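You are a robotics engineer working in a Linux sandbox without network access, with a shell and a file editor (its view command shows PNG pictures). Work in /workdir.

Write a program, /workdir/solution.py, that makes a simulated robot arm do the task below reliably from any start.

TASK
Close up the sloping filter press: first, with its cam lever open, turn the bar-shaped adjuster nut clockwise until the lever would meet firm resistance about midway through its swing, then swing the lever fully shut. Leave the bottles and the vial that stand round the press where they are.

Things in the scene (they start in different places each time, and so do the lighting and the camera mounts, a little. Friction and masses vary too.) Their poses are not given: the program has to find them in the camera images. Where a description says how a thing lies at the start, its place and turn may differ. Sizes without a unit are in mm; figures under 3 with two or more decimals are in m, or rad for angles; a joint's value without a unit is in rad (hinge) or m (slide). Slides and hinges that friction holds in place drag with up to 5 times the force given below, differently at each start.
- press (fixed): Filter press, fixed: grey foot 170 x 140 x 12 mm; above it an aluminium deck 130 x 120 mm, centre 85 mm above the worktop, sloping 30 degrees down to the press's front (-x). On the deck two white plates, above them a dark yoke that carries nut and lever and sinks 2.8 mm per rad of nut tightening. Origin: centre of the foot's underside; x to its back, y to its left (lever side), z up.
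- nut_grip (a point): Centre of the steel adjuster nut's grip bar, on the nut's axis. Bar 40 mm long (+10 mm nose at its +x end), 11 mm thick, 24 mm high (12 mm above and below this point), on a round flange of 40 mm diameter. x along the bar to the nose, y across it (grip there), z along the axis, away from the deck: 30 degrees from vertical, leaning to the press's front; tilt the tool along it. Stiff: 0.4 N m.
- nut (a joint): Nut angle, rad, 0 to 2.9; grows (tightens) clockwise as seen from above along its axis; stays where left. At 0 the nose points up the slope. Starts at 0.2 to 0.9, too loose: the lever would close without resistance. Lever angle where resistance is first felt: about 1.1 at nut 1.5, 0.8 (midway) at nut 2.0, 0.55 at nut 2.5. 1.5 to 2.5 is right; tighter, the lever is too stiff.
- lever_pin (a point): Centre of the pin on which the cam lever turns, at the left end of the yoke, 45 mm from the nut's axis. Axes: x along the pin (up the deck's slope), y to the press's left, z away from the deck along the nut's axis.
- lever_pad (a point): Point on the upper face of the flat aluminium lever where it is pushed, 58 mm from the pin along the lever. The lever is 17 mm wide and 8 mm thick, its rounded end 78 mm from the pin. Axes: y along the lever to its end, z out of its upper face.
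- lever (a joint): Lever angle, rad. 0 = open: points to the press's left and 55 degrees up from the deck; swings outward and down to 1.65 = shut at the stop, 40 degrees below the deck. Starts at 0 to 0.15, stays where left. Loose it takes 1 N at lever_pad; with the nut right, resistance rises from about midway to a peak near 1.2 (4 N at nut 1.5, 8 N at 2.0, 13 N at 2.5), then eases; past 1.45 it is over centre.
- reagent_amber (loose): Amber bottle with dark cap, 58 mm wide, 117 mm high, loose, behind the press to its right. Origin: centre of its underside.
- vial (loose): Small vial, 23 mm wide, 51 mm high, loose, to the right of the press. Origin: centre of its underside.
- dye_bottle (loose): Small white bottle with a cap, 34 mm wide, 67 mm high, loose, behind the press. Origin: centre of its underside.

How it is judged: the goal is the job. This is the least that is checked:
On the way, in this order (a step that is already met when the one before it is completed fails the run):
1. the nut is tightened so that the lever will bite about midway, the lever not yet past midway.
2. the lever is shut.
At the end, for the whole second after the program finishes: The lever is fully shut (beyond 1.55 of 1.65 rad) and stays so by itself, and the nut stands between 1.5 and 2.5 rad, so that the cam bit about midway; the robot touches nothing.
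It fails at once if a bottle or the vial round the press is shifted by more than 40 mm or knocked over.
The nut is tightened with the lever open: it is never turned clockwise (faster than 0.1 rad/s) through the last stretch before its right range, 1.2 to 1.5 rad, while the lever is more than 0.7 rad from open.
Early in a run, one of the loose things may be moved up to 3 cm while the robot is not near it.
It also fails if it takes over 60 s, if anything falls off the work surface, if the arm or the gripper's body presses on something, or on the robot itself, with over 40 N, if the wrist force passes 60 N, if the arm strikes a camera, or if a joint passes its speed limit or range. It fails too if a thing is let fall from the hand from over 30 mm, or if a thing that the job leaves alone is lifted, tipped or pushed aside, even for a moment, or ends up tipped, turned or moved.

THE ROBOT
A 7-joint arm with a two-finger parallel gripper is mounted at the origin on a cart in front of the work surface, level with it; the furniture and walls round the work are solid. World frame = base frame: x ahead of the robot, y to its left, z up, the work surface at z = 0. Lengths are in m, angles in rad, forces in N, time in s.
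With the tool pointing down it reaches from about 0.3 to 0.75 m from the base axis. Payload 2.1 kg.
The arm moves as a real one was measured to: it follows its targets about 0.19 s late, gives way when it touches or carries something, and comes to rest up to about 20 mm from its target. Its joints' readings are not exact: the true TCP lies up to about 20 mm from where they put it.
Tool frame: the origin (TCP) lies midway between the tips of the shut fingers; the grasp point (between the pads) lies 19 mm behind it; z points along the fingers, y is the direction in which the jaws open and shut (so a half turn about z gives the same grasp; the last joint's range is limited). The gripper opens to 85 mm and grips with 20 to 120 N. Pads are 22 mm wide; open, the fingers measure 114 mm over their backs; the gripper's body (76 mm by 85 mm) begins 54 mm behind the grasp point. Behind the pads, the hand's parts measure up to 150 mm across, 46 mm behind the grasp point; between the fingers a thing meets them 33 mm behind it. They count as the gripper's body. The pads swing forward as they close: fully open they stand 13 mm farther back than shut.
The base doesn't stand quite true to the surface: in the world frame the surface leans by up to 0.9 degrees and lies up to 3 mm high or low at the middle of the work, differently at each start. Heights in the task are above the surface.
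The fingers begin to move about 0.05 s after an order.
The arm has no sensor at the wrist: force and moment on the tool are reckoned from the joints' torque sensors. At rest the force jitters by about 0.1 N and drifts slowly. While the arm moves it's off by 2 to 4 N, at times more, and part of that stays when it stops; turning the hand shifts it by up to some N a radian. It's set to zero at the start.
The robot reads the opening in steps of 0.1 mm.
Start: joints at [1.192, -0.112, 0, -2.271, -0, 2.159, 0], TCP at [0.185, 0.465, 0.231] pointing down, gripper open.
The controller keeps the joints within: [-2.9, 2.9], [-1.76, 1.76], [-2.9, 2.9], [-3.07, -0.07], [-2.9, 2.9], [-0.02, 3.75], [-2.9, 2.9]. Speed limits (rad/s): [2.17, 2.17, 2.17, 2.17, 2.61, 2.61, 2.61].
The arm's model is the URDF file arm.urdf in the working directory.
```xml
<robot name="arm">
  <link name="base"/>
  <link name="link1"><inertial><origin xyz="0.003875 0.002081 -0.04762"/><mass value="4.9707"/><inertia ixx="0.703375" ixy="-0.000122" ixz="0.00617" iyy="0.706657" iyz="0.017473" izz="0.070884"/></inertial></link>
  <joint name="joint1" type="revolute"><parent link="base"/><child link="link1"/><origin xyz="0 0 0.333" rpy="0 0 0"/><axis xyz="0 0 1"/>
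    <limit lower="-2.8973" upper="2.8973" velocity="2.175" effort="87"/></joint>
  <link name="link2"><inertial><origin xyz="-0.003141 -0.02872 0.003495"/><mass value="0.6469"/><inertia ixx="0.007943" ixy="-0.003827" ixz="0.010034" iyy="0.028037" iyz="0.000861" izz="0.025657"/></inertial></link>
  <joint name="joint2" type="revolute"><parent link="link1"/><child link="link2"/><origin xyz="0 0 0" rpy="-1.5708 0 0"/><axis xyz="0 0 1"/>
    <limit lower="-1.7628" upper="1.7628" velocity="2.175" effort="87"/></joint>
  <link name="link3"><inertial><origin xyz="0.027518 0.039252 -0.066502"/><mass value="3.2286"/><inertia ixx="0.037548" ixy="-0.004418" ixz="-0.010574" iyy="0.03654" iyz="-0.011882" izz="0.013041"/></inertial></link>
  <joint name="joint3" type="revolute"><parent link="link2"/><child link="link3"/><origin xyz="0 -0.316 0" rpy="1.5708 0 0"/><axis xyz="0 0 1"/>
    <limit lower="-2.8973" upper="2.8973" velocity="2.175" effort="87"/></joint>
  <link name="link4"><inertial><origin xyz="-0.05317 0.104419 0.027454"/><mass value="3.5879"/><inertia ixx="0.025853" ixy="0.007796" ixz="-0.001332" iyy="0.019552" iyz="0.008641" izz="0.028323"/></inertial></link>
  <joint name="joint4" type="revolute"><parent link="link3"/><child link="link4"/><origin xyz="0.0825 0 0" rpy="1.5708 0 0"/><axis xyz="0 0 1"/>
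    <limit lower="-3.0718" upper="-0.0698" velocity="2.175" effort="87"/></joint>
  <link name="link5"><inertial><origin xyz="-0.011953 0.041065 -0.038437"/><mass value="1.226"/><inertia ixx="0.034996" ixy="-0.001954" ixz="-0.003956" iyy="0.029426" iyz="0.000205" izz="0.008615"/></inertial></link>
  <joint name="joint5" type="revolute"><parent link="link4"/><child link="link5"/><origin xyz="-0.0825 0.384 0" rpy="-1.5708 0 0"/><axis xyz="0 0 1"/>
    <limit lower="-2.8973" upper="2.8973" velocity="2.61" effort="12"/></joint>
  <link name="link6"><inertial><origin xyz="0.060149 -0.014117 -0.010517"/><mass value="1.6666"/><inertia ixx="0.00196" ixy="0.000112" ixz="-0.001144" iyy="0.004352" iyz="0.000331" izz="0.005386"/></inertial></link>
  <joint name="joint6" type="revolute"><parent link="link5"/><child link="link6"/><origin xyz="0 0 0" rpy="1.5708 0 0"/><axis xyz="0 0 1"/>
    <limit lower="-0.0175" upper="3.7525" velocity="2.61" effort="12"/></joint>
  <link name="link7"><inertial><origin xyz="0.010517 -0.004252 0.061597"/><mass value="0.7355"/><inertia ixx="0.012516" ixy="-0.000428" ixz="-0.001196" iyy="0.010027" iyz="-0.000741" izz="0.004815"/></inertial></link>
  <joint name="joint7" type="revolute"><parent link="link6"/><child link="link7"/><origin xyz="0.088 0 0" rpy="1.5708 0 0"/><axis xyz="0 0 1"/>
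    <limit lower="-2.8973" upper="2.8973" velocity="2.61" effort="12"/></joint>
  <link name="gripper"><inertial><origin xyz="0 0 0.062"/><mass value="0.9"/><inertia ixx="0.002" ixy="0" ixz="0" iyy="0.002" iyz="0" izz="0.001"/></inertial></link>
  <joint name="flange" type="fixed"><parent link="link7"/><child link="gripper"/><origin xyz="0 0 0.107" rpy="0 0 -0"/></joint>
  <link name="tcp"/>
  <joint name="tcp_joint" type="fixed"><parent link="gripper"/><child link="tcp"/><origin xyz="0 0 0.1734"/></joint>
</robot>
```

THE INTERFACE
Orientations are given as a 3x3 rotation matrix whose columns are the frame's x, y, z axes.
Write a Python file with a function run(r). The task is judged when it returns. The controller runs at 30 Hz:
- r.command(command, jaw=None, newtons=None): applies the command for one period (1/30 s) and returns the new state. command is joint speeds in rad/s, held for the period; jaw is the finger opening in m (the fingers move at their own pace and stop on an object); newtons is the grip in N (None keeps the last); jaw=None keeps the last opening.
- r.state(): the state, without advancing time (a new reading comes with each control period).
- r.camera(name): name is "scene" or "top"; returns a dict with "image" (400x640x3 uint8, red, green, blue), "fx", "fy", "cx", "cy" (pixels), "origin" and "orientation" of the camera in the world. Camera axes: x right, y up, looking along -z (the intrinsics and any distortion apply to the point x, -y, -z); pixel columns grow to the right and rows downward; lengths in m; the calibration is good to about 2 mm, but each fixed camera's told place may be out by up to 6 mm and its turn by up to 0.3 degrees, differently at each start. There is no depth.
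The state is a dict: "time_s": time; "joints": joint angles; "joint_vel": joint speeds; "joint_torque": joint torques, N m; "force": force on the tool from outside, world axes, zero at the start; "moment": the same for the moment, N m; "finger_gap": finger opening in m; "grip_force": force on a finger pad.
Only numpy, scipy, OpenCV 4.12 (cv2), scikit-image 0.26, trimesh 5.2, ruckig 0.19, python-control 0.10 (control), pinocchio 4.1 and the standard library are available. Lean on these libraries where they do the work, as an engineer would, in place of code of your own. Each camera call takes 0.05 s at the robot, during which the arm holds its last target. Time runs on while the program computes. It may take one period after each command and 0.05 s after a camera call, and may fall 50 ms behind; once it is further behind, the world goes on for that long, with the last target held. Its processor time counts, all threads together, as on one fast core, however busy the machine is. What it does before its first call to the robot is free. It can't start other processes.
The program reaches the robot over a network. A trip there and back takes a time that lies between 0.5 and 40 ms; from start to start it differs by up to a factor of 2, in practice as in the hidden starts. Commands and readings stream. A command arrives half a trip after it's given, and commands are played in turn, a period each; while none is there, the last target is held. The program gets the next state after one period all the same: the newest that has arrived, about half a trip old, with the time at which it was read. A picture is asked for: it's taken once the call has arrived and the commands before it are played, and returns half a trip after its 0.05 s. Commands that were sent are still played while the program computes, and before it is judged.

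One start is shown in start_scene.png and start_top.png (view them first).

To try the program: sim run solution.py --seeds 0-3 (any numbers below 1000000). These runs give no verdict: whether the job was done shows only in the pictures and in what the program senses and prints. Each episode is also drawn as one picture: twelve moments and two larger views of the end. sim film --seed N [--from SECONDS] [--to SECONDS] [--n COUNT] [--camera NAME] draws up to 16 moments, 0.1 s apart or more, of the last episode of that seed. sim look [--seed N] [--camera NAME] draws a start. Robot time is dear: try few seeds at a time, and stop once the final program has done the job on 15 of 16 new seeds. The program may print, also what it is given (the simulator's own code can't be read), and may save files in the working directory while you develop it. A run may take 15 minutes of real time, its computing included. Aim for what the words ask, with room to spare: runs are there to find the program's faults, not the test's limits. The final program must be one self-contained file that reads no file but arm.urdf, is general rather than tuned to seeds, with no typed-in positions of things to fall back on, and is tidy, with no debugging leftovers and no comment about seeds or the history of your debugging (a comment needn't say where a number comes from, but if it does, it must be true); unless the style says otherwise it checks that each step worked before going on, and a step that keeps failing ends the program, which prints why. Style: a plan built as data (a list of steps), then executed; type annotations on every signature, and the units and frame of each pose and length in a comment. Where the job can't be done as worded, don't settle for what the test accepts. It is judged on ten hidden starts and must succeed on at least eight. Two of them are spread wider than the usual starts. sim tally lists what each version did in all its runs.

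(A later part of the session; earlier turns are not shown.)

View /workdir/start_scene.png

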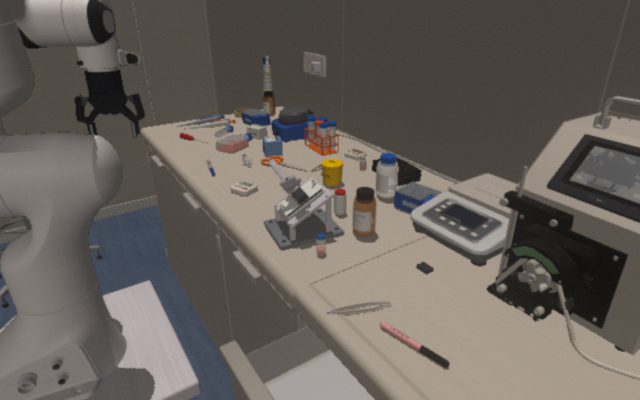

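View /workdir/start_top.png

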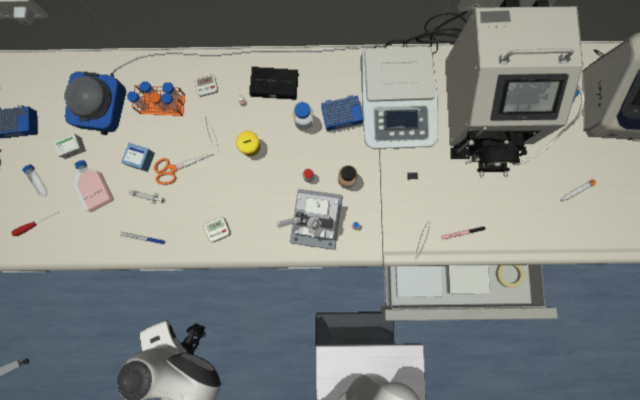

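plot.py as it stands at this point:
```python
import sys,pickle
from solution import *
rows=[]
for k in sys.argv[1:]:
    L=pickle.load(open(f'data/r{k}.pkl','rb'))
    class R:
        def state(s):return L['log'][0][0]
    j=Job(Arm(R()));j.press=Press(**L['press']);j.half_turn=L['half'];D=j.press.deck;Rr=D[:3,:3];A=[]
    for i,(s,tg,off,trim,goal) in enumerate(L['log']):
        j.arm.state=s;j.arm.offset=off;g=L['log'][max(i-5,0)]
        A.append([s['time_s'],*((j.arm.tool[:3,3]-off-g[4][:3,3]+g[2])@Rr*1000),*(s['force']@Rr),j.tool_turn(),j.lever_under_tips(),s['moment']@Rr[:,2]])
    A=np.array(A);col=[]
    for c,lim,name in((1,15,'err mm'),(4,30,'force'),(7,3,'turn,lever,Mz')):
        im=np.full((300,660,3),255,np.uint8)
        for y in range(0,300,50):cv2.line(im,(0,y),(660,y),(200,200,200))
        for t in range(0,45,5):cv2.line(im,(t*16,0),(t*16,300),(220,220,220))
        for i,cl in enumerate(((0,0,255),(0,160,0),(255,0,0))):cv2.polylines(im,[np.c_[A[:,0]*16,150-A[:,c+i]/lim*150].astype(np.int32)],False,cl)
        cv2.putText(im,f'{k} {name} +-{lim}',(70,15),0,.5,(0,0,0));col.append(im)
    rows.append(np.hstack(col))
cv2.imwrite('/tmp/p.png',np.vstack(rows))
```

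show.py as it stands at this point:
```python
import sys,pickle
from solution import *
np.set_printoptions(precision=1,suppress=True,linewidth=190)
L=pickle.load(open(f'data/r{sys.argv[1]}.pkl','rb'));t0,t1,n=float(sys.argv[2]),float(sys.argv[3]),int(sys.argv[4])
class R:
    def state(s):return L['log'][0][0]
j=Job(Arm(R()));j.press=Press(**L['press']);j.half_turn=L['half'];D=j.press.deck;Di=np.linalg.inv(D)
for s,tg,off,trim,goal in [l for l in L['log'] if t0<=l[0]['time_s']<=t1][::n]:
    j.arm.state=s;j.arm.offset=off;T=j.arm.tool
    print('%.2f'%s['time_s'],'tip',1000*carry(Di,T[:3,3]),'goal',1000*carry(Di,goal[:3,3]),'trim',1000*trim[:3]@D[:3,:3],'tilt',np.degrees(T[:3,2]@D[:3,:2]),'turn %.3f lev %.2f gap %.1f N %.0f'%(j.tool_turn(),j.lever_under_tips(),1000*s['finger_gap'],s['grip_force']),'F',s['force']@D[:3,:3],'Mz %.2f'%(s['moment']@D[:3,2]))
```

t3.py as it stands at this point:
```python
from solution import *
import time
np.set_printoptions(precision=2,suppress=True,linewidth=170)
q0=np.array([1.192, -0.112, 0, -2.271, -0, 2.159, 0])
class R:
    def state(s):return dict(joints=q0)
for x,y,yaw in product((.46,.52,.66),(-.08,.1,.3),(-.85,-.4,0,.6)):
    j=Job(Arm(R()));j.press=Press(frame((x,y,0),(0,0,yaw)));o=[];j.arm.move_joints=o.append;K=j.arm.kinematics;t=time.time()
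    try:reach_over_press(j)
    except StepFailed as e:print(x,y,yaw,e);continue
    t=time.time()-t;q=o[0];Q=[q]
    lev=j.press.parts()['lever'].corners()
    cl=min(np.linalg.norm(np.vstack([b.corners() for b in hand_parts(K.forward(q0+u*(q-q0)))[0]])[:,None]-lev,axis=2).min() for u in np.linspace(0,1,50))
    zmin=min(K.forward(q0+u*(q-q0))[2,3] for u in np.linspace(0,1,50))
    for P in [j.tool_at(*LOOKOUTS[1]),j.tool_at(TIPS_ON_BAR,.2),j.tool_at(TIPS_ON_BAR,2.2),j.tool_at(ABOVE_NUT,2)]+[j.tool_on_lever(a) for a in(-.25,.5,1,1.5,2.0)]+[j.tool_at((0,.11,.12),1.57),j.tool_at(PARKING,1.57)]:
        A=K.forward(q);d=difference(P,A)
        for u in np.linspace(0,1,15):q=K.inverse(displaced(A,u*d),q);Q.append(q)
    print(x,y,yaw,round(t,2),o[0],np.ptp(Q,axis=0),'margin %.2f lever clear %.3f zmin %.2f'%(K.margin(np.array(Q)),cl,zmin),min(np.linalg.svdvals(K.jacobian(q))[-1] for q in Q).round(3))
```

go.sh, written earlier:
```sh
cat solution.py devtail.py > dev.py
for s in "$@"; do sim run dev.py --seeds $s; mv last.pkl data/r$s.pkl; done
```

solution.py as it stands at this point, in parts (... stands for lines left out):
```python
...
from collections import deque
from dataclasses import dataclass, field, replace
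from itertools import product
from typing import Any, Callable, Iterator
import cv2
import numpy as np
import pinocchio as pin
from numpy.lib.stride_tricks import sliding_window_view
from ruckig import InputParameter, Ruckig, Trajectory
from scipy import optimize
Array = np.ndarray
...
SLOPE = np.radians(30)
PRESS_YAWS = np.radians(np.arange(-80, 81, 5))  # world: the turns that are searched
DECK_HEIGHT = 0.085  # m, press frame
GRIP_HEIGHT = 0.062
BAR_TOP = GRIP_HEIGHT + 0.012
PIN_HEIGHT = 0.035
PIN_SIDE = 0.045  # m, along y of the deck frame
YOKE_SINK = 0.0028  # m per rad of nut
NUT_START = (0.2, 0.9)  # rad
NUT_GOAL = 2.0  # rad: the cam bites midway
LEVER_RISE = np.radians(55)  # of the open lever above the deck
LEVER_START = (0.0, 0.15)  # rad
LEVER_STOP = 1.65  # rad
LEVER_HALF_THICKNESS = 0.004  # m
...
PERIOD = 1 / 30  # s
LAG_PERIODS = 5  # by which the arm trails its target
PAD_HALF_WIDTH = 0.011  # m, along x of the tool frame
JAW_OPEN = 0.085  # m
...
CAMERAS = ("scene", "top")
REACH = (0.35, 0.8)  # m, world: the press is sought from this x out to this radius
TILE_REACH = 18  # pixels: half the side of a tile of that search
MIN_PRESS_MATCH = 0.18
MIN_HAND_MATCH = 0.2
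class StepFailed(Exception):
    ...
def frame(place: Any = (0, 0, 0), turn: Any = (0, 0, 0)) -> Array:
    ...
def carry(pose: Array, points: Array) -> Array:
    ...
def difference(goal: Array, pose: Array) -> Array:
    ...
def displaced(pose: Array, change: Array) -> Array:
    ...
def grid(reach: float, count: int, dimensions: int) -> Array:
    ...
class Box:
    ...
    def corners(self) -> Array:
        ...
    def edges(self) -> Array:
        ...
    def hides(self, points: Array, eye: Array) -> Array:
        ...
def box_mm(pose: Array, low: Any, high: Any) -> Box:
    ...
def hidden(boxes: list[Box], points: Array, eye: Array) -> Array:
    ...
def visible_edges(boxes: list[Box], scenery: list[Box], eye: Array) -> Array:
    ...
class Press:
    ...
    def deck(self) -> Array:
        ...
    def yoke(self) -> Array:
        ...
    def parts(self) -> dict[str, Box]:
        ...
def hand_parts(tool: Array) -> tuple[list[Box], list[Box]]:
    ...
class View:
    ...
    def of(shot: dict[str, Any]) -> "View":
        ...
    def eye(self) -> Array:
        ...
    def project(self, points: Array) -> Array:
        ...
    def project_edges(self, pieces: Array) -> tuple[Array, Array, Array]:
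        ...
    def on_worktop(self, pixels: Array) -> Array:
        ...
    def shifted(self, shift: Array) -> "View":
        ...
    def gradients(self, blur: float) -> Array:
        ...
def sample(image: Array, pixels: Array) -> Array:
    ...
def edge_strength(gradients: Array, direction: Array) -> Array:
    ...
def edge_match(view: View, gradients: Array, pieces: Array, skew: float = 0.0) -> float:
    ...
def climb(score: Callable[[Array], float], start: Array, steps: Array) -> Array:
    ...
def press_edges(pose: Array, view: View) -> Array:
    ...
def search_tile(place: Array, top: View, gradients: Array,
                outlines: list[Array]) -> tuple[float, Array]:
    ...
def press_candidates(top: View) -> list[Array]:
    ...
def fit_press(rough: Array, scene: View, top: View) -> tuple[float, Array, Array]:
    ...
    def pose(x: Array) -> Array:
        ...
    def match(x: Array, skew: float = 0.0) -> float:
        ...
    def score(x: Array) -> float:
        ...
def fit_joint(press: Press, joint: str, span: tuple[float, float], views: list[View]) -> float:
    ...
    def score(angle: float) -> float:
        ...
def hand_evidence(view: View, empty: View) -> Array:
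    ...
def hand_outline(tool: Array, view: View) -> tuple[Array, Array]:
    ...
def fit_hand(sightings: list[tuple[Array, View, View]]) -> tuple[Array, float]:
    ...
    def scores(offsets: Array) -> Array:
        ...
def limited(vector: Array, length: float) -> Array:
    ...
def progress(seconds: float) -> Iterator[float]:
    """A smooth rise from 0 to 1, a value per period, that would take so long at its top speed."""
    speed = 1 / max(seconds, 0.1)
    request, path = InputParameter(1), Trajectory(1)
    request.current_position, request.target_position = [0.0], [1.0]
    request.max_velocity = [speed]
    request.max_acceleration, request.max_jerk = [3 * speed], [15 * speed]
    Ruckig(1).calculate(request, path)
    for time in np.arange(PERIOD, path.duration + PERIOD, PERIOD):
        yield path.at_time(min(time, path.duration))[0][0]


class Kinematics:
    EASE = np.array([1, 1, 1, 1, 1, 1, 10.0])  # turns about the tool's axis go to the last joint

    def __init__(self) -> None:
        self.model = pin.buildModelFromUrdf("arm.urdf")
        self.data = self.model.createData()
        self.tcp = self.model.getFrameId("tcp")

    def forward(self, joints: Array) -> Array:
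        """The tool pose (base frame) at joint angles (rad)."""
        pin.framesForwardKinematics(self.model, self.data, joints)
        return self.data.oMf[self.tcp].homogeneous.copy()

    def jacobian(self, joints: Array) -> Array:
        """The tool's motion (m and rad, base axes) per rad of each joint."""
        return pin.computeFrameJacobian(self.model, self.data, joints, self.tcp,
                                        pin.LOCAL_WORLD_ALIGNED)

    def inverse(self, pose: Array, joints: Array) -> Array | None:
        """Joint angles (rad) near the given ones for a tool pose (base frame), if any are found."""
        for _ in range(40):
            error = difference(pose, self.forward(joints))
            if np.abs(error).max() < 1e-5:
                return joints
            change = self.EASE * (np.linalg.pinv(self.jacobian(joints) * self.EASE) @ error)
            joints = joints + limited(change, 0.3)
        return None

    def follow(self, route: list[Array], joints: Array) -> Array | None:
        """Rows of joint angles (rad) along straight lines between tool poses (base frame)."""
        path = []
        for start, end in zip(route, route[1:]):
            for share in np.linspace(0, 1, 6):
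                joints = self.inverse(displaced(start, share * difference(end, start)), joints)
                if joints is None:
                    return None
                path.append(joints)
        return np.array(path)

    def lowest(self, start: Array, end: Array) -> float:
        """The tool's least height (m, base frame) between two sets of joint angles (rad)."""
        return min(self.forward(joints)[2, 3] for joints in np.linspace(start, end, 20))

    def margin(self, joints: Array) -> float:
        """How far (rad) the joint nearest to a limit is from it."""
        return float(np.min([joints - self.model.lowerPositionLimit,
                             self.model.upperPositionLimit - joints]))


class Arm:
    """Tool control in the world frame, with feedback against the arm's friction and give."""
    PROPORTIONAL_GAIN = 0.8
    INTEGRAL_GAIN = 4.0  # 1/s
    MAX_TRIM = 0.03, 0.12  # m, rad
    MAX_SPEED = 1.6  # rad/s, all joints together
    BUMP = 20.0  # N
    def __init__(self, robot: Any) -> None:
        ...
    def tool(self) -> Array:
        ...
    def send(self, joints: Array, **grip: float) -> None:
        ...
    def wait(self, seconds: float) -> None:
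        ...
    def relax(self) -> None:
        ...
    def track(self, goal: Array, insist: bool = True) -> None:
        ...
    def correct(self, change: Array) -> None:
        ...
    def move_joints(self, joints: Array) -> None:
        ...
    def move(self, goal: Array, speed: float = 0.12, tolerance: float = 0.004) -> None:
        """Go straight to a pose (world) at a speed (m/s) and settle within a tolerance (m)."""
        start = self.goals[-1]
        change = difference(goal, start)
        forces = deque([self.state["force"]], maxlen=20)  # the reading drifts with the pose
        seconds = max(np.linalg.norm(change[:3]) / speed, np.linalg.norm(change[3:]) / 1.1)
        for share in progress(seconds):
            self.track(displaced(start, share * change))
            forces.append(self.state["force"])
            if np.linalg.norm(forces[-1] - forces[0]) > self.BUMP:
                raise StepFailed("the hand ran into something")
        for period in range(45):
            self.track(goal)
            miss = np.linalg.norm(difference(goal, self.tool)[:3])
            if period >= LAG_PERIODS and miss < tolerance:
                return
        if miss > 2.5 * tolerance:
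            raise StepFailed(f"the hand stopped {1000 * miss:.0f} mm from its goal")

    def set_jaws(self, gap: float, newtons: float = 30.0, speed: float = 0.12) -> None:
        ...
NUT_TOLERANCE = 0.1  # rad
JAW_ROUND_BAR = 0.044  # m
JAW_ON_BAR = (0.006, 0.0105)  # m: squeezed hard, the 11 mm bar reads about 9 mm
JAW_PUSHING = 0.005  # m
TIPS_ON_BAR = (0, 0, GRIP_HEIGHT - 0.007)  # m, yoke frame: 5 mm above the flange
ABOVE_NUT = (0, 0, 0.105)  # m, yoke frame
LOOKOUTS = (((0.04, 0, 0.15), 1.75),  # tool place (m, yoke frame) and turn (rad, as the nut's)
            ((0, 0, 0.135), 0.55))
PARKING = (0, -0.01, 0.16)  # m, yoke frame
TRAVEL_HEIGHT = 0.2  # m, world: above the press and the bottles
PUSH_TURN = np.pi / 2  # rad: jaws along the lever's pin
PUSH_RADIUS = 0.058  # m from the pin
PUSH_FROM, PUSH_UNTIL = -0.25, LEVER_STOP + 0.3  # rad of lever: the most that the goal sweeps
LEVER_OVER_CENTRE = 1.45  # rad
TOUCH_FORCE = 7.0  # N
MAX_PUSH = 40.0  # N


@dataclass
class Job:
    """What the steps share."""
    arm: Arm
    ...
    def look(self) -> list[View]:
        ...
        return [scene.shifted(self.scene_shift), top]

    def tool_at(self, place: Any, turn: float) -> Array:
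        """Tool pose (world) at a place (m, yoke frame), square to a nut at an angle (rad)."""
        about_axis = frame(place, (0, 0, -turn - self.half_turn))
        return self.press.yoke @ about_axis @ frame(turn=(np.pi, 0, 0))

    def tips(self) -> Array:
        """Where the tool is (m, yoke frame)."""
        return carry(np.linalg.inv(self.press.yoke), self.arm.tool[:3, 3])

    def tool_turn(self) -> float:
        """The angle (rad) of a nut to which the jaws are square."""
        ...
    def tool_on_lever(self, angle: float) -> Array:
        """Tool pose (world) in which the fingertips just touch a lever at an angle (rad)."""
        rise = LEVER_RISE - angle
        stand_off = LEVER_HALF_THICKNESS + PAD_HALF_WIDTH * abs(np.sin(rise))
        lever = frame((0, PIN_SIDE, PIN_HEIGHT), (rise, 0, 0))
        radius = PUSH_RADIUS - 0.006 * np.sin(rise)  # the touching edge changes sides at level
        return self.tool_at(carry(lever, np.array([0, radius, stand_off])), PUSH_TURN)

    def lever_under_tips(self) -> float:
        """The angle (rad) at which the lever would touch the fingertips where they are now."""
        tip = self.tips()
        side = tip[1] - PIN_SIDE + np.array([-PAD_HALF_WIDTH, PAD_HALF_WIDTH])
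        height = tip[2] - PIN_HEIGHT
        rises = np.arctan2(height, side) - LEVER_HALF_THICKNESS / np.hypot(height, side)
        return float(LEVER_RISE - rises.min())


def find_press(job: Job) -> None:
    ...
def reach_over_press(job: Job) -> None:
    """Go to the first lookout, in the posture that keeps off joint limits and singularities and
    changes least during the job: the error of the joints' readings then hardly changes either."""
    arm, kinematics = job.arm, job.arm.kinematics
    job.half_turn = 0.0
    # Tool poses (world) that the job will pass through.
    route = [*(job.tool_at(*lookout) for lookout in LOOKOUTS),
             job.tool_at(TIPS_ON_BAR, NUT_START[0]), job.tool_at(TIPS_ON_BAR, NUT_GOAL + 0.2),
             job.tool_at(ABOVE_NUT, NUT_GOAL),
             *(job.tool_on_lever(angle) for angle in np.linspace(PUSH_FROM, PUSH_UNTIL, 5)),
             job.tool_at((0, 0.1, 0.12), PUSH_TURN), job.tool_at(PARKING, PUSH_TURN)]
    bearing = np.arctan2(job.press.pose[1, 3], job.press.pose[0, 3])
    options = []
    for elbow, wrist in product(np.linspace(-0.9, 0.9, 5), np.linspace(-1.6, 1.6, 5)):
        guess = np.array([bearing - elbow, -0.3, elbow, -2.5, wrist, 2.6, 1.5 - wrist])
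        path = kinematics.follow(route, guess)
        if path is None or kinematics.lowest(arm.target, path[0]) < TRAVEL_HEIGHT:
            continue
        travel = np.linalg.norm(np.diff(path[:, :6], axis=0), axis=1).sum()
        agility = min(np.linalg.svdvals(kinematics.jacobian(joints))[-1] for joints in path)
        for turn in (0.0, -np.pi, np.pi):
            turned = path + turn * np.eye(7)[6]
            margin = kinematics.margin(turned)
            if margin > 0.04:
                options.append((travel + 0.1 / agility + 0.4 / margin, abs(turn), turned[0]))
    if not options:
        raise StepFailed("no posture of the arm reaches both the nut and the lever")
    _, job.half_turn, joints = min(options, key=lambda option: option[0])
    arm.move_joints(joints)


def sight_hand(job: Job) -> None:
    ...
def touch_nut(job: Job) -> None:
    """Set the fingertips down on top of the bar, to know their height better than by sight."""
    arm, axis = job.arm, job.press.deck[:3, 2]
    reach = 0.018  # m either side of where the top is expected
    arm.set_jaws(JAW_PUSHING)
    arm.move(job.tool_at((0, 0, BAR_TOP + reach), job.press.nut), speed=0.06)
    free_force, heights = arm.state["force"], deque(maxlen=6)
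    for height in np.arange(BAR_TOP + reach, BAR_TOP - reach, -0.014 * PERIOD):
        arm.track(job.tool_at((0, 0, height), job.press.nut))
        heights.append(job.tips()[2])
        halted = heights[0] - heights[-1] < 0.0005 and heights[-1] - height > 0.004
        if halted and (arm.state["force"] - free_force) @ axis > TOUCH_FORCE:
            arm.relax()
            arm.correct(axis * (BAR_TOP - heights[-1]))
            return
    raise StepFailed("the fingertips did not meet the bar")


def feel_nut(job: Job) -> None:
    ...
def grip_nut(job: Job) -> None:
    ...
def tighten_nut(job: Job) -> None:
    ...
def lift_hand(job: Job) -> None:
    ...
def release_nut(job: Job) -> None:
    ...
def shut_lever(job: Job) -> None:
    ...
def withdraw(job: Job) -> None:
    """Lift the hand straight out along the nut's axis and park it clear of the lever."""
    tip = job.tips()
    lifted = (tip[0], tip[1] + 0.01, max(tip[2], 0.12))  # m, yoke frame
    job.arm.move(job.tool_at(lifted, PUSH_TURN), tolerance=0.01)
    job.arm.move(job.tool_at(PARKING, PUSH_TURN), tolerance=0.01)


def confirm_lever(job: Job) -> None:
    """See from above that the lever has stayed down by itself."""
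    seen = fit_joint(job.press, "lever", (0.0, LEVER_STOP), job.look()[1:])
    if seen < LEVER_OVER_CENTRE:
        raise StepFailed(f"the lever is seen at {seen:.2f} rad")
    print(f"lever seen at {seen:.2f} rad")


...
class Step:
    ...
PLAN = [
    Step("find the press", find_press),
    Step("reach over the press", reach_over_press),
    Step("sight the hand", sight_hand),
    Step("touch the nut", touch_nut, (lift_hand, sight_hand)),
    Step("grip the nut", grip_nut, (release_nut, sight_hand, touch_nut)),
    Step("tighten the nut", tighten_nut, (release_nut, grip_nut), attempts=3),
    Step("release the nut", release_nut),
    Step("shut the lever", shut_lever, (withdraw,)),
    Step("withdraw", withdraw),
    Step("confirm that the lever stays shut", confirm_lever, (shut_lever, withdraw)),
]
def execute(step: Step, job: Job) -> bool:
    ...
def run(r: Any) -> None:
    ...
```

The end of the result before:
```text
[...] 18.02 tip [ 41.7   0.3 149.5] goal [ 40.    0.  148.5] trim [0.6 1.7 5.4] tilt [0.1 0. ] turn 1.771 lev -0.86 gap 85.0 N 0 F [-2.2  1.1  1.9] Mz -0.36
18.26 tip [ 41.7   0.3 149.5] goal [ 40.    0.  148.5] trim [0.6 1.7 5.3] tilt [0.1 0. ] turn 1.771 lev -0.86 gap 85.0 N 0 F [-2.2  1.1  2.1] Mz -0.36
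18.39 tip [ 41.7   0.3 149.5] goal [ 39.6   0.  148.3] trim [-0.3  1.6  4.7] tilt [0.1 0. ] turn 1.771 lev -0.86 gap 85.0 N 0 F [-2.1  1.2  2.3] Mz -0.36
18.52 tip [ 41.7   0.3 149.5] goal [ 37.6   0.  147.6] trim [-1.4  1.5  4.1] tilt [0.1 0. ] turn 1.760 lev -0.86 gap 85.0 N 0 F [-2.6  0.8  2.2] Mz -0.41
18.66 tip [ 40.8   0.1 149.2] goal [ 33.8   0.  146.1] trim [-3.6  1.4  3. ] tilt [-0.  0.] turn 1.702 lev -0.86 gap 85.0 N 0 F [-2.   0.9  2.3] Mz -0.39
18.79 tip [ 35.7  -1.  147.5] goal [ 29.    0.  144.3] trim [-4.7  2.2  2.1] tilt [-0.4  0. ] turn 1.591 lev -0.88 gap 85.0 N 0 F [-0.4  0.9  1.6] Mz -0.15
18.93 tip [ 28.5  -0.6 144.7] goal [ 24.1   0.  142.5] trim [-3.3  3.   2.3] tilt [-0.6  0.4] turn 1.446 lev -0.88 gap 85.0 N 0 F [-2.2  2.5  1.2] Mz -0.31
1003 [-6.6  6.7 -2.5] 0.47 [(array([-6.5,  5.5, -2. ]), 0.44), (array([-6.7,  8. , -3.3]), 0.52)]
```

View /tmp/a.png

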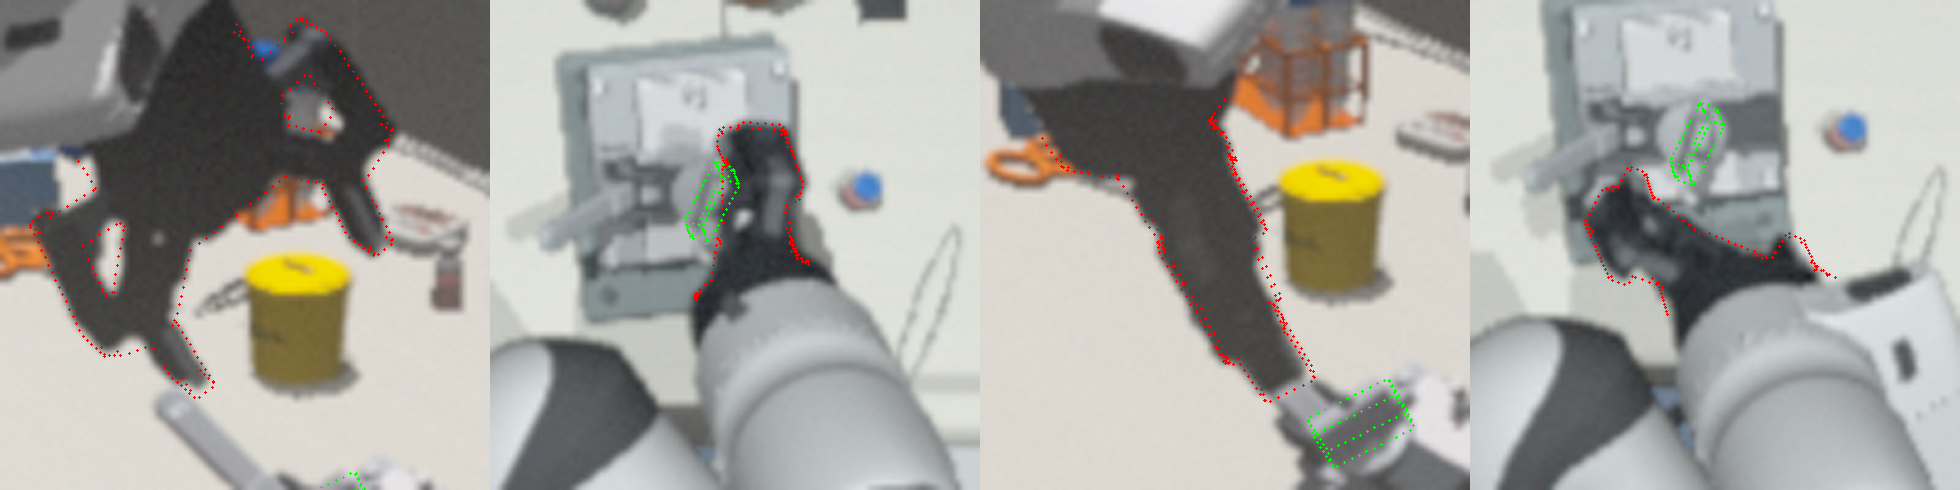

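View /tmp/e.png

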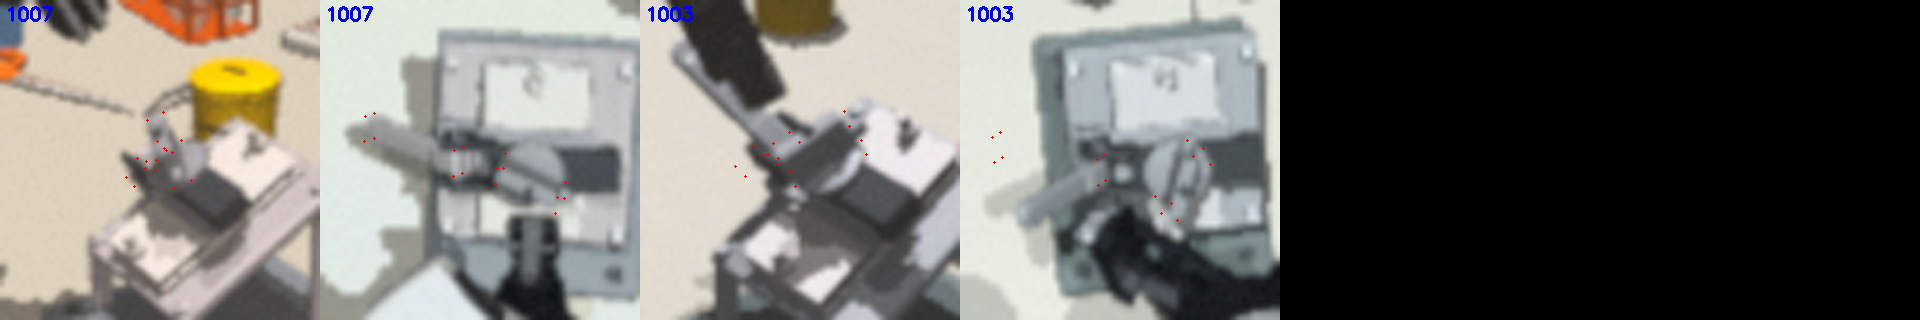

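```bash
cd /workdir; python - <<'E'
s=open('solution.py').read()
def rep(a,b):
    global s
    assert s.count(a)==1,a
    s=s.replace(a,b)
rep("PROPORTIONAL_GAIN = 0.8","PROPORTIONAL_GAIN = 0.4");rep("INTEGRAL_GAIN = 4.0","INTEGRAL_GAIN = 3.0")
rep("BUMP = 20.0  # N","BUMP = 20.0  # N: a quick rise of the force by this much is a collision")
rep('forces = deque([self.state["force"]], maxlen=20)  # the reading drifts with the pose','forces = deque(maxlen=20)  # N: only the latest, as the reading drifts with the pose')
rep('''            forces.append(self.state["force"])
            if np.linalg.norm(forces[-1] - forces[0]) > self.BUMP:''','''            forces.append(np.linalg.norm(self.state["force"]))
            if forces[-1] - min(forces) > self.BUMP:''')
rep("-0.014 * PERIOD","-TOUCH_SPEED * PERIOD");rep("TOUCH_FORCE = 7.0  # N\n","LEVER_SIGHT_TOLERANCE = 0.3  # rad: its own shadow can blur the lever's outline\nTOUCH_SPEED = 0.01  # m/s\nTOUCH_FORCE = 7.0  # N\n")
rep('''        if halted and (arm.state["force"] - free_force) @ axis > TOUCH_FORCE:
            arm.relax()
            arm.correct(axis * (BAR_TOP - heights[-1]))''','''        push = (arm.state["force"] - free_force) @ axis
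        if push > (TOUCH_FORCE if halted else 2 * TOUCH_FORCE):
            arm.relax()
            arm.correct(axis * (BAR_TOP - heights[-1]))''')
rep("seen < LEVER_OVER_CENTRE","seen < LEVER_STOP - LEVER_SIGHT_TOLERANCE")
open('solution.py','w').write(s)
E
bash go.sh 1003 41; python plot.py 1003 41
```

View /tmp/p.png

```text
seed 1003: ran (39.4 s, 2.76 s of it while the program computed)
  peaks (forces smoothed over 0.04 s; joint_speed as a share of its limit): {'wrist_N': 33.91, 'joint_speed': 0.51}
  printed:
      press [ 0.55 -0.02] 0.11 q [-0.96 -0.55  0.96 -2.64  1.12  2.61  0.78]
      hand match 0.48
      correct (deck mm) [-7.11  6.23 -2.25] gap 0.085008
      correct (deck mm) [-0.    0.   -4.18] gap 0.004968
      correct (deck mm) [ 0.65  1.07 -0.01] gap 0.008418
    nut gripped at 0.55 rad
      correct (deck mm) [-2.69  1.24 -0.01] gap 0.008418
    nut tightened to 2.00 rad
    lever met its stop at 1.65 rad
    lever seen at 1.65 rad
    the press is closed
       [0.0, 5.4, 8.6, 14.1, 20.4, 23.6, 25.6, 34.3, 38.0, 38.0]
seed 1003 drawn, picture: /workdir/pics/film_61_1003.png
1 run
seed 41: ran (36.97 s, 3.09 s of it while the program computed)
  peaks (forces smoothed over 0.04 s; joint_speed as a share of its limit): {'wrist_N': 10.92, 'joint_speed': 0.52}
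  printed:
      press [0.55 0.22] 0.68 q [-0.13 -0.2   0.49 -2.52  0.71  2.77  0.83]
      hand match 0.31
      correct (deck mm) [-12.69   7.32  -0.35] gap 0.085008
      correct (deck mm) [ 0.   -0.   -6.58] gap 0.004968
      correct (deck mm) [ 0.76  1.28 -0.  ] gap 0.008556
    nut gripped at 0.54 rad
      correct (deck mm) [-3.34  1.55 -0.  ] gap 0.008556
    nut tightened to 2.00 rad
    lever met its stop at 1.67 rad
    lever seen at 1.65 rad
    the press is closed
       [0.0, 5.2, 8.4, 14.0, 19.1, 22.3, 24.4, 32.0, 35.6, 35.6]
seed 41 drawn, picture: /workdir/pics/film_62_41.png
1 run
```

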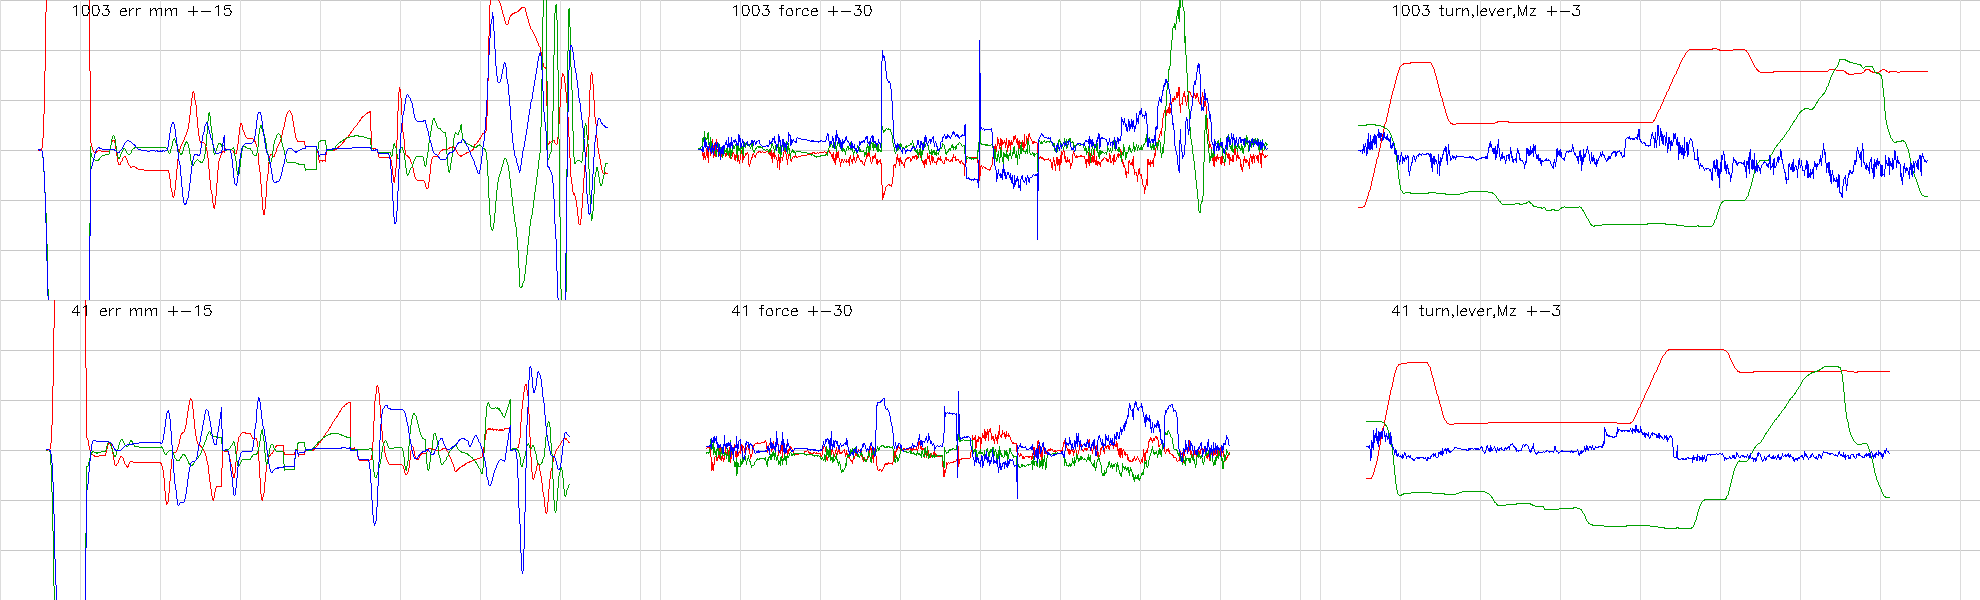

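```bash
cd /workdir; python show.py 1003 28.5 35 8; python - <<'E'
from solution import *
import pickle
np.set_printoptions(precision=2,suppress=True,linewidth=190)
K=Kinematics()
L=pickle.load(open('data/r1003.pkl','rb'))
for s,t,*_ in [l for l in L['log'] if 27<l[0]['time_s']<37][::10]:print(round(s['time_s'],1),t,s['joints']-t,np.linalg.svdvals(K.jacobian(t))[-1].round(3))
for k in(5,7,9,11,26,35,41,1007):
    L=pickle.load(open(f'data/r{k}.pkl','rb'));print(k,min(np.linalg.svdvals(K.jacobian(l[1]))[-1] for l in L['log']).round(3))
E
```

```text
28.52 tip [-0.1 69.3 79.6] goal [ 0.  71.9 77.3] trim [5.9 4.3 0.1] tilt [ 0.1 -0.1] turn 1.565 lev 0.07 gap 5.0 N 0 F [-1.8  1.6  0.3] Mz -0.32
28.78 tip [-0.6 76.8 76.7] goal [ 0.  78.5 73.3] trim [ 6.4  3.5 -0.9] tilt [ 0.2 -0.1] turn 1.570 lev 0.19 gap 5.0 N 0 F [ 0.1 -0.9  1.9] Mz 0.00
29.05 tip [-0.4 81.6 72.5] goal [-0.  84.6 68.4] trim [ 6.8  3.3 -2.3] tilt [ 0.2 -0.3] turn 1.571 lev 0.29 gap 5.0 N 1 F [-3.5  0.3  5.5] Mz -0.45
29.32 tip [-0.2 87.2 66.3] goal [-0.  90.  62.7] trim [ 7.   3.5 -2.9] tilt [ 0.  -0.3] turn 1.569 lev 0.41 gap 5.0 N 1 F [-2.1  1.   5.5] Mz -0.26
29.58 tip [ 0.1 92.2 59.3] goal [-0.  94.7 56.2] trim [ 6.9  3.7 -2.8] tilt [-0.1 -0.3] turn 1.569 lev 0.55 gap 5.0 N 1 F [-1.3  0.3  4.9] Mz -0.19
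29.85 tip [ 0.8 96.7 51.3] goal [-0.  98.5 49. ] trim [ 6.3  3.9 -1.8] tilt [-0.3 -0.1] turn 1.569 lev 0.68 gap 5.0 N 2 F [-6.2 -0.1  5.9] Mz -0.54
30.12 tip [  1.5 100.   45.2] goal [ -0.  101.3  41.2] trim [ 5.1  3.8 -1.3] tilt [-0.5  0.2] turn 1.573 lev 0.78 gap 5.0 N 3 F [-4.9  0.8  7.8] Mz -0.21
30.38 tip [  2.1 101.8  41.8] goal [  0.  103.1  33.2] trim [ 3.7  4.  -4.5] tilt [-0.8  0.3] turn 1.573 lev 0.84 gap 5.0 N 3 F [-6.5  3.2  7. ] Mz -0.26
30.65 tip [15.3 96.6 42.6] goal [ -0.  103.9  28.3] trim [ -7.1   8.9 -14.1] tilt [ 1.2 -0.4] turn 1.575 lev 0.81 gap 5.0 N 0 F [-3.2  0.6  1.5] Mz -0.54
30.92 tip [17.9 97.2 39. ] goal [  0.  104.1  26.4] trim [-18.8  12.4 -19.8] tilt [ 1.9 -0.9] turn 1.571 lev 0.87 gap 5.0 N 0 F [-0.7  0.7  2.8] Mz -0.22
31.18 tip [ 15.  101.4  30.8] goal [  0.  104.3  20.4] trim [-22.1  10.1 -17.6] tilt [ 2.4 -0.8] turn 1.565 lev 1.02 gap 5.0 N 4 F [2.1 1.9 9.1] Mz -0.28
31.45 tip [ 13.6 102.9  26.3] goal [  0.  103.9  14.2] trim [-23.4   7.5 -17.3] tilt [2.  0.2] turn 1.566 lev 1.11 gap 5.0 N 4 F [ 7.3 -0.4 12.9] Mz 0.13
31.72 tip [ 12.6 102.3  19.2] goal [ -0.  102.9   8.4] trim [-23.9   5.5 -17.3] tilt [1.3 0.8] turn 1.579 lev 1.26 gap 5.0 N 8 F [ 7.9 12.3 13.7] Mz -0.30
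31.98 tip [13.5 98.2  9.4] goal [ -0.  102.2   5.7] trim [-25.7   6.6 -14. ] tilt [0.5 0.1] turn 1.613 lev 1.49 gap 5.0 N 10 F [ 8.8 21.4  7.5] Mz -0.58
32.25 tip [13.8 94.   3.7] goal [ -0.  101.3   2.9] trim [-26.9   9.5  -9.1] tilt [ 0.2 -0.5] turn 1.600 lev 1.64 gap 5.0 N 12 F [10.8 26.2 -1. ] Mz -0.64
32.52 tip [14.1 87.3 -0.2] goal [  0.  100.4   0.2] trim [-25.9  14.5  -4.5] tilt [-0.2 -1.2] turn 1.590 lev 1.81 gap 5.0 N 14 F [ 7.5 28.5  4. ] Mz -0.87
32.78 tip [14.2 87.4 -0.1] goal [-0.  99.2 -2.6] trim [-24.6  16.9  -3.4] tilt [-0.3 -1.4] turn 1.575 lev 1.81 gap 5.0 N 13 F [10.6 21.5 -0.2] Mz -0.56
33.05 tip [12.8 89.9 -0.2] goal [-0.  97.9 -5.3] trim [-24.5  16.8  -4.5] tilt [-0.4 -0.8] turn 1.519 lev 1.77 gap 5.0 N 14 F [11.7  9.5  3.2] Mz -0.46
33.32 tip [11.7 91.8 -0.4] goal [-0.  96.4 -7.9] trim [-24.8  15.3  -7.2] tilt [-0.4 -0.3] turn 1.519 lev 1.74 gap 5.0 N 13 F [10.6 -0.9 11.1] Mz -0.42
33.58 tip [10.9 93.3 -0.5] goal [ -0.   94.8 -10.5] trim [-25.   12.5 -10.9] tilt [-0.3  0. ] turn 1.527 lev 1.72 gap 5.0 N 11 F [11.3 -8.2 16.1] Mz 0.01
33.85 tip [ 9.5 99.8 -3. ] goal [  0.  93. -13.] trim [-25.1   7.1 -14.9] tilt [-0.4  0.5] turn 1.538 lev 1.67 gap 5.0 N 6 F [  9.6 -10.8   7.9] Mz -0.17
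34.12 tip [  8.2 108.9 -11.1] goal [  8.3 110.   -9.7] trim [0. 0. 0.] tilt [0.2 3.4] turn 1.607 lev 1.67 gap 5.0 N 6 F [9.5 6.6 9.8] Mz -0.35
34.38 tip [  9.1 109.7 -11.8] goal [  8.3 110.1  -9.4] trim [-0.5  0.4  1.3] tilt [0.3 3.4] turn 1.586 lev 1.67 gap 5.0 N 2 F [ 1.1 -2.2  6.7] Mz -0.20
34.65 tip [  9.3 121.1 -12.7] goal [  8.4 111.    3.6] trim [-1.3 -4.7  5.2] tilt [-0.5  2.2] turn 1.548 lev 1.59 gap 5.0 N 0 F [-3.3 -1.  -0.6] Mz -0.52
34.92 tip [ 10.6 114.7  -3.2] goal [  8.5 113.3  34.1] trim [ -2.2 -13.2  21.6] tilt [-0.4  1.3] turn 1.559 lev 1.53 gap 5.0 N 0 F [-1.4  0.8  1.3] Mz -0.23
27.0 [-0.97 -0.32  1.15 -2.65  1.28  2.9   0.58] [-0.01 -0.03 -0.04 -0.01 -0.03 -0.06  0.11] 0.094
27.4 [-0.96 -0.3   1.18 -2.65  1.29  2.94  0.49] [-0.   -0.02 -0.01 -0.01 -0.02 -0.03  0.06] 0.089
27.7 [-0.96 -0.31  1.18 -2.65  1.29  2.93  0.51] [-0.01 -0.01 -0.   -0.01 -0.02 -0.02  0.02] 0.089
28.0 [-0.96 -0.31  1.2  -2.65  1.28  2.95  0.55] [-0.01 -0.01 -0.02 -0.01 -0.02 -0.03 -0.03] 0.087
28.4 [-0.96 -0.3   1.23 -2.65  1.27  2.97  0.6 ] [-0.   -0.02 -0.02 -0.01 -0.01 -0.04 -0.04] 0.082
28.7 [-0.98 -0.27  1.27 -2.64  1.25  3.    0.62] [ 0.02 -0.04 -0.03 -0.02  0.01 -0.04 -0.04] 0.074
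29.0 [-1.02 -0.22  1.33 -2.63  1.21  3.04  0.66] [ 0.04 -0.05 -0.05 -0.02  0.04 -0.04 -0.05] 0.059
29.4 [-1.09 -0.15  1.41 -2.63  1.16  3.11  0.69] [ 0.06 -0.07 -0.06 -0.02  0.05 -0.06 -0.05] 0.04
29.7 [-1.22 -0.06  1.54 -2.64  1.    3.19  0.81] [ 0.1  -0.09 -0.1   0.    0.12 -0.07 -0.1 ] 0.017
30.0 [-1.38 -0.02  1.65 -2.69  0.63  3.24  1.12] [ 0.09 -0.05 -0.05  0.02  0.21 -0.05 -0.18] 0.007
30.4 [-1.66 -0.03  1.87 -2.7   0.33  3.26  1.37] [ 0.17 -0.   -0.14  0.    0.16 -0.05 -0.14] 0.006
30.7 [-1.96 -0.06  2.12 -2.7   0.05  3.3   1.61] [ 0.17  0.03 -0.15 -0.    0.15 -0.04 -0.15] 0.014
31.0 [-2.26 -0.11  2.37 -2.69 -0.22  3.34  1.84] [ 0.17  0.04 -0.15 -0.01  0.14 -0.04 -0.15] 0.03
31.4 [-2.58 -0.14  2.63 -2.66 -0.48  3.32  2.04] [ 0.18  0.05 -0.16 -0.02  0.14  0.01 -0.14] 0.039
31.7 [-2.86 -0.17  2.86 -2.63 -0.42  3.25  1.97] [ 0.12  0.07 -0.09 -0.02 -0.11  0.07  0.08] 0.051
32.0 [-2.86 -0.17  2.86 -2.65 -0.2   3.24  1.76] [ 0.05  0.03  0.03  0.01 -0.1   0.07  0.14] 0.055
32.4 [-2.86 -0.16  2.86 -2.66 -0.07  3.24  1.62] [ 0.06 -0.    0.04  0.03 -0.1   0.07  0.15] 0.052
32.7 [-2.86 -0.16  2.86 -2.66 -0.03  3.25  1.56] [ 0.08 -0.01  0.04  0.04  0.01  0.05  0.08] 0.053
33.0 [-2.86 -0.19  2.86 -2.63 -0.43  3.27  1.9 ] [ 0.05  0.03  0.03  0.02  0.2   0.03 -0.15] 0.055
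33.4 [-2.86 -0.23  2.86 -2.59 -0.72  3.29  2.19] [ 0.01  0.05  0.    0.    0.15  0.01 -0.16] 0.045
33.7 [-2.86 -0.27  2.86 -2.53 -1.02  3.34  2.51] [-0.01  0.08 -0.02 -0.02  0.18 -0.03 -0.23] 0.031
34.0 [-2.86 -0.31  2.75 -2.47 -1.23  3.41  2.75] [-0.02  0.07  0.07  0.    0.06 -0.07 -0.11] 0.026
34.4 [-2.86 -0.23  2.83 -2.47 -1.17  3.3   2.63] [-0.01 -0.04 -0.04  0.02 -0.04  0.09  0.06] 0.021
34.7 [-2.86 -0.15  2.86 -2.56 -0.95  3.28  2.43] [-0.01 -0.1  -0.01  0.09 -0.18  0.04  0.18] 0.022
35.0 [-2.86 -0.01  2.86 -2.67 -0.58  3.22  2.1 ] [ 0.   -0.15 -0.    0.1  -0.2   0.07  0.18] 0.019
35.4 [-2.73  0.27  2.86 -2.79 -0.43  3.04  1.97] [-0.08 -0.24 -0.    0.11 -0.07  0.13  0.06] 0.11
35.7 [-2.77  0.35  2.86 -2.81 -0.49  2.98  2.01] [ 0.03 -0.07  0.    0.03  0.03  0.04 -0.  ] 0.131
36.0 [-2.76  0.31  2.86 -2.78 -0.52  2.99  2.05] [-0.    0.01 -0.   -0.02  0.03  0.01 -0.04] 0.122
36.4 [-2.75  0.3   2.85 -2.76 -0.52  2.99  2.05] [-0.01  0.01  0.01 -0.03  0.01  0.   -0.02] 0.119
36.7 [-2.75  0.36  2.76 -2.79 -0.44  2.97  1.87] [-0.01 -0.06  0.06  0.01 -0.07  0.02  0.13] 0.141
5 0.053
7 0.165
9 0.017
11 0.131
26 0.042
35 0.051
41 0.042
1007 0.075
```

```bash
cd /workdir; python - <<'E'
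s=open('solution.py').read()
def rep(a,b):
    global s
    assert s.count(a)==1,a
    s=s.replace(a,b)
rep("PUSH_RADIUS = ","""PUSH_LEAN = np.radians(22)  # from the nut's axis toward upright: keeps off a wrist singularity
PUSH_SHIFT = np.array([-0.003, 0, 0.004])  # m, yoke frame: from the leaning tips' touch to the tool
PUSH_RADIUS = """)
rep('''    def tips(self)''','''    def tool_leaning(self, place: Any) -> Array:
        """Tool pose (world) at a place (m, yoke frame), held as for pushing the lever."""
        lean = PUSH_LEAN * self.press.deck[:3, 1]
        return displaced(self.tool_at(place, PUSH_TURN), np.r_[np.zeros(3), lean])

    def tips(self)''')
rep("self.tool_at(carry(lever, np.array([0, radius, stand_off])), PUSH_TURN)","self.tool_leaning(carry(lever, np.array([0, radius, stand_off])) + PUSH_SHIFT)")
rep("        tip = self.tips()\n","        tip = self.tips() - PUSH_SHIFT\n")
rep("job.tool_at((0, 0.1, 0.12), PUSH_TURN)","job.tool_leaning((0, 0.1, 0.12))")
rep("job.tool_at(lifted, PUSH_TURN)","job.tool_leaning(lifted)")
rep("travel + 0.1 / agility","travel + 0.25 / agility")
rep("np.linspace(-0.9, 0.9, 5), np.linspace(-1.6, 1.6, 5)","np.linspace(-1.2, 1.2, 7), np.linspace(-1.6, 1.6, 5)")
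open('solution.py','w').write(s)
E
cat > t3.py <<'E'
from solution import *
import solution as S,sys
from multiprocessing import Pool
np.set_printoptions(precision=3,suppress=True,linewidth=190)
q0=np.array([1.192, -0.112, 0, -2.271, -0, 2.159, 0])
class R:
    def state(s):return dict(joints=q0)
def f(p):
    x,y,yaw=p
    j=Job(Arm(R()));j.press=Press(frame((x,y,0),(0,0,yaw)));o=[];j.arm.move_joints=o.append;K=j.arm.kinematics
    try:reach_over_press(j)
    except StepFailed as e:print(p,e);return
    q=o[0];Q=[];sg=[]
    lev=j.press.parts()['lever'].corners()
    cl=min(np.linalg.norm(np.vstack([b.corners() for b in hand_parts(K.forward(q0+u*(q-q0)))[0]])[:,None]-lev,axis=2).min() for u in np.linspace(0,1,30))
    off=frame(np.random.default_rng(int(x*1e6)).uniform(-.015,.015,3))
    for legs in ([j.tool_at(*LOOKOUTS[1]),j.tool_at(TIPS_ON_BAR,.2),j.tool_at(TIPS_ON_BAR,2.2),j.tool_at(ABOVE_NUT,2)],[j.tool_on_lever(a) for a in(-.25,.5,1,1.5,1.95)]+[j.tool_leaning((0,.11,.12)),j.tool_at(PARKING,1.57)]):
        n=len(Q)
        for P in legs:
            A=K.forward(q);d=difference(off@P,A)
            for u in np.linspace(0,1,25):
                q=K.inverse(displaced(A,u*d),q)
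                if q is None:print(p,'unreachable');return
                Q.append(q)
        sg.append(min(np.linalg.svdvals(K.jacobian(q))[-1] for q in Q[n:]))
    return [*p,*sg,K.margin(np.array(Q)),cl,np.ptp(Q,axis=0)[:6].max(),*o[0]]
P=np.random.default_rng(0).uniform([.47,-.05,-.8],[.65,.29,.75],(300,3));P[0]=.55,-.02,.11;P[1]=.53,.24,.43
A=np.array([a for a in Pool(4).map(f,P) if a]);print('sig nut, sig lever, margin, clear, ptp');print(np.percentile(A[:,3:8],[0,2,10,50,98,100],axis=0));print(A[:2])
for c in(3,4,5):print(A[np.argsort(A[:,c])[:5]])
E
OMP_NUM_THREADS=1 python t3.py
```

```text
sig nut, sig lever, margin, clear, ptp
[[0.044 0.052 0.113 0.05  0.524]
 [0.064 0.071 0.159 0.05  0.582]
 [0.078 0.091 0.248 0.053 0.689]
 [0.099 0.115 0.473 0.091 0.872]
 [0.202 0.184 0.938 0.097 1.396]
 [0.211 0.195 1.014 0.097 1.581]]
[[ 0.55  -0.02   0.11   0.083  0.105  0.337  0.089  1.109  1.028 -0.752 -1.179 -2.623 -1.151  2.571 -0.796]
 [ 0.53   0.24   0.43   0.076  0.095  0.413  0.089  0.899 -0.749 -0.616  1.216 -2.534  1.162  2.587  0.936]]
[[ 0.624 -0.005  0.001  0.044  0.052  0.416  0.073  0.766 -0.035 -0.116  0.028 -2.506  0.03   2.913  1.716]
 [ 0.63   0.027  0.166  0.049  0.06   0.428  0.068  0.789 -0.187 -0.096  0.234 -2.468  0.316  2.884  1.351]
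 [ 0.541  0.287  0.632  0.05   0.079  0.414  0.067  0.899  0.202 -0.149  0.294 -2.518  0.415  2.875  1.25 ]
 [ 0.598  0.237  0.251  0.052  0.06   0.44   0.079  0.751  0.56  -0.06  -0.182 -2.429 -0.286  2.88  -1.01 ]
 [ 0.598  0.218  0.439  0.055  0.065  0.458  0.071  0.739  0.2   -0.081  0.154 -2.458  0.222  2.895  1.467]]
[[ 0.624 -0.005  0.001  0.044  0.052  0.416  0.073  0.766 -0.035 -0.116  0.028 -2.506  0.03   2.913  1.716]
 [ 0.598  0.237  0.251  0.052  0.06   0.44   0.079  0.751  0.56  -0.06  -0.182 -2.429 -0.286  2.88  -1.01 ]
 [ 0.63   0.027  0.166  0.049  0.06   0.428  0.068  0.789 -0.187 -0.096  0.234 -2.468  0.316  2.884  1.351]
 [ 0.598  0.218  0.439  0.055  0.065  0.458  0.071  0.739  0.2   -0.081  0.154 -2.458  0.222  2.895  1.467]
 [ 0.621  0.208  0.271  0.068  0.068  0.525  0.08   0.762  0.445 -0.031 -0.123 -2.403 -0.117  2.894  1.906]]
[[ 0.487 -0.048 -0.299  0.08   0.098  0.113  0.088  0.858 -0.961 -0.937  1.058 -2.794  1.155  2.489  1.248]
 [ 0.472  0.05  -0.179  0.083  0.103  0.129  0.09   0.881 -0.707 -1.     1.059 -2.829  1.107  2.472  1.4  ]
 [ 0.473  0.076 -0.282  0.089  0.113  0.142  0.086  1.564  0.719 -0.588 -0.463 -2.792 -0.97   2.504 -0.108]
 [ 0.492 -0.024  0.028  0.088  0.109  0.142  0.079  0.872 -0.953 -0.865  0.962 -2.786  1.254  2.416  0.796]
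 [ 0.503  0.051  0.09   0.08   0.095  0.147  0.083  0.879 -0.827 -0.845  1.022 -2.753  1.233  2.469  0.926]]
```

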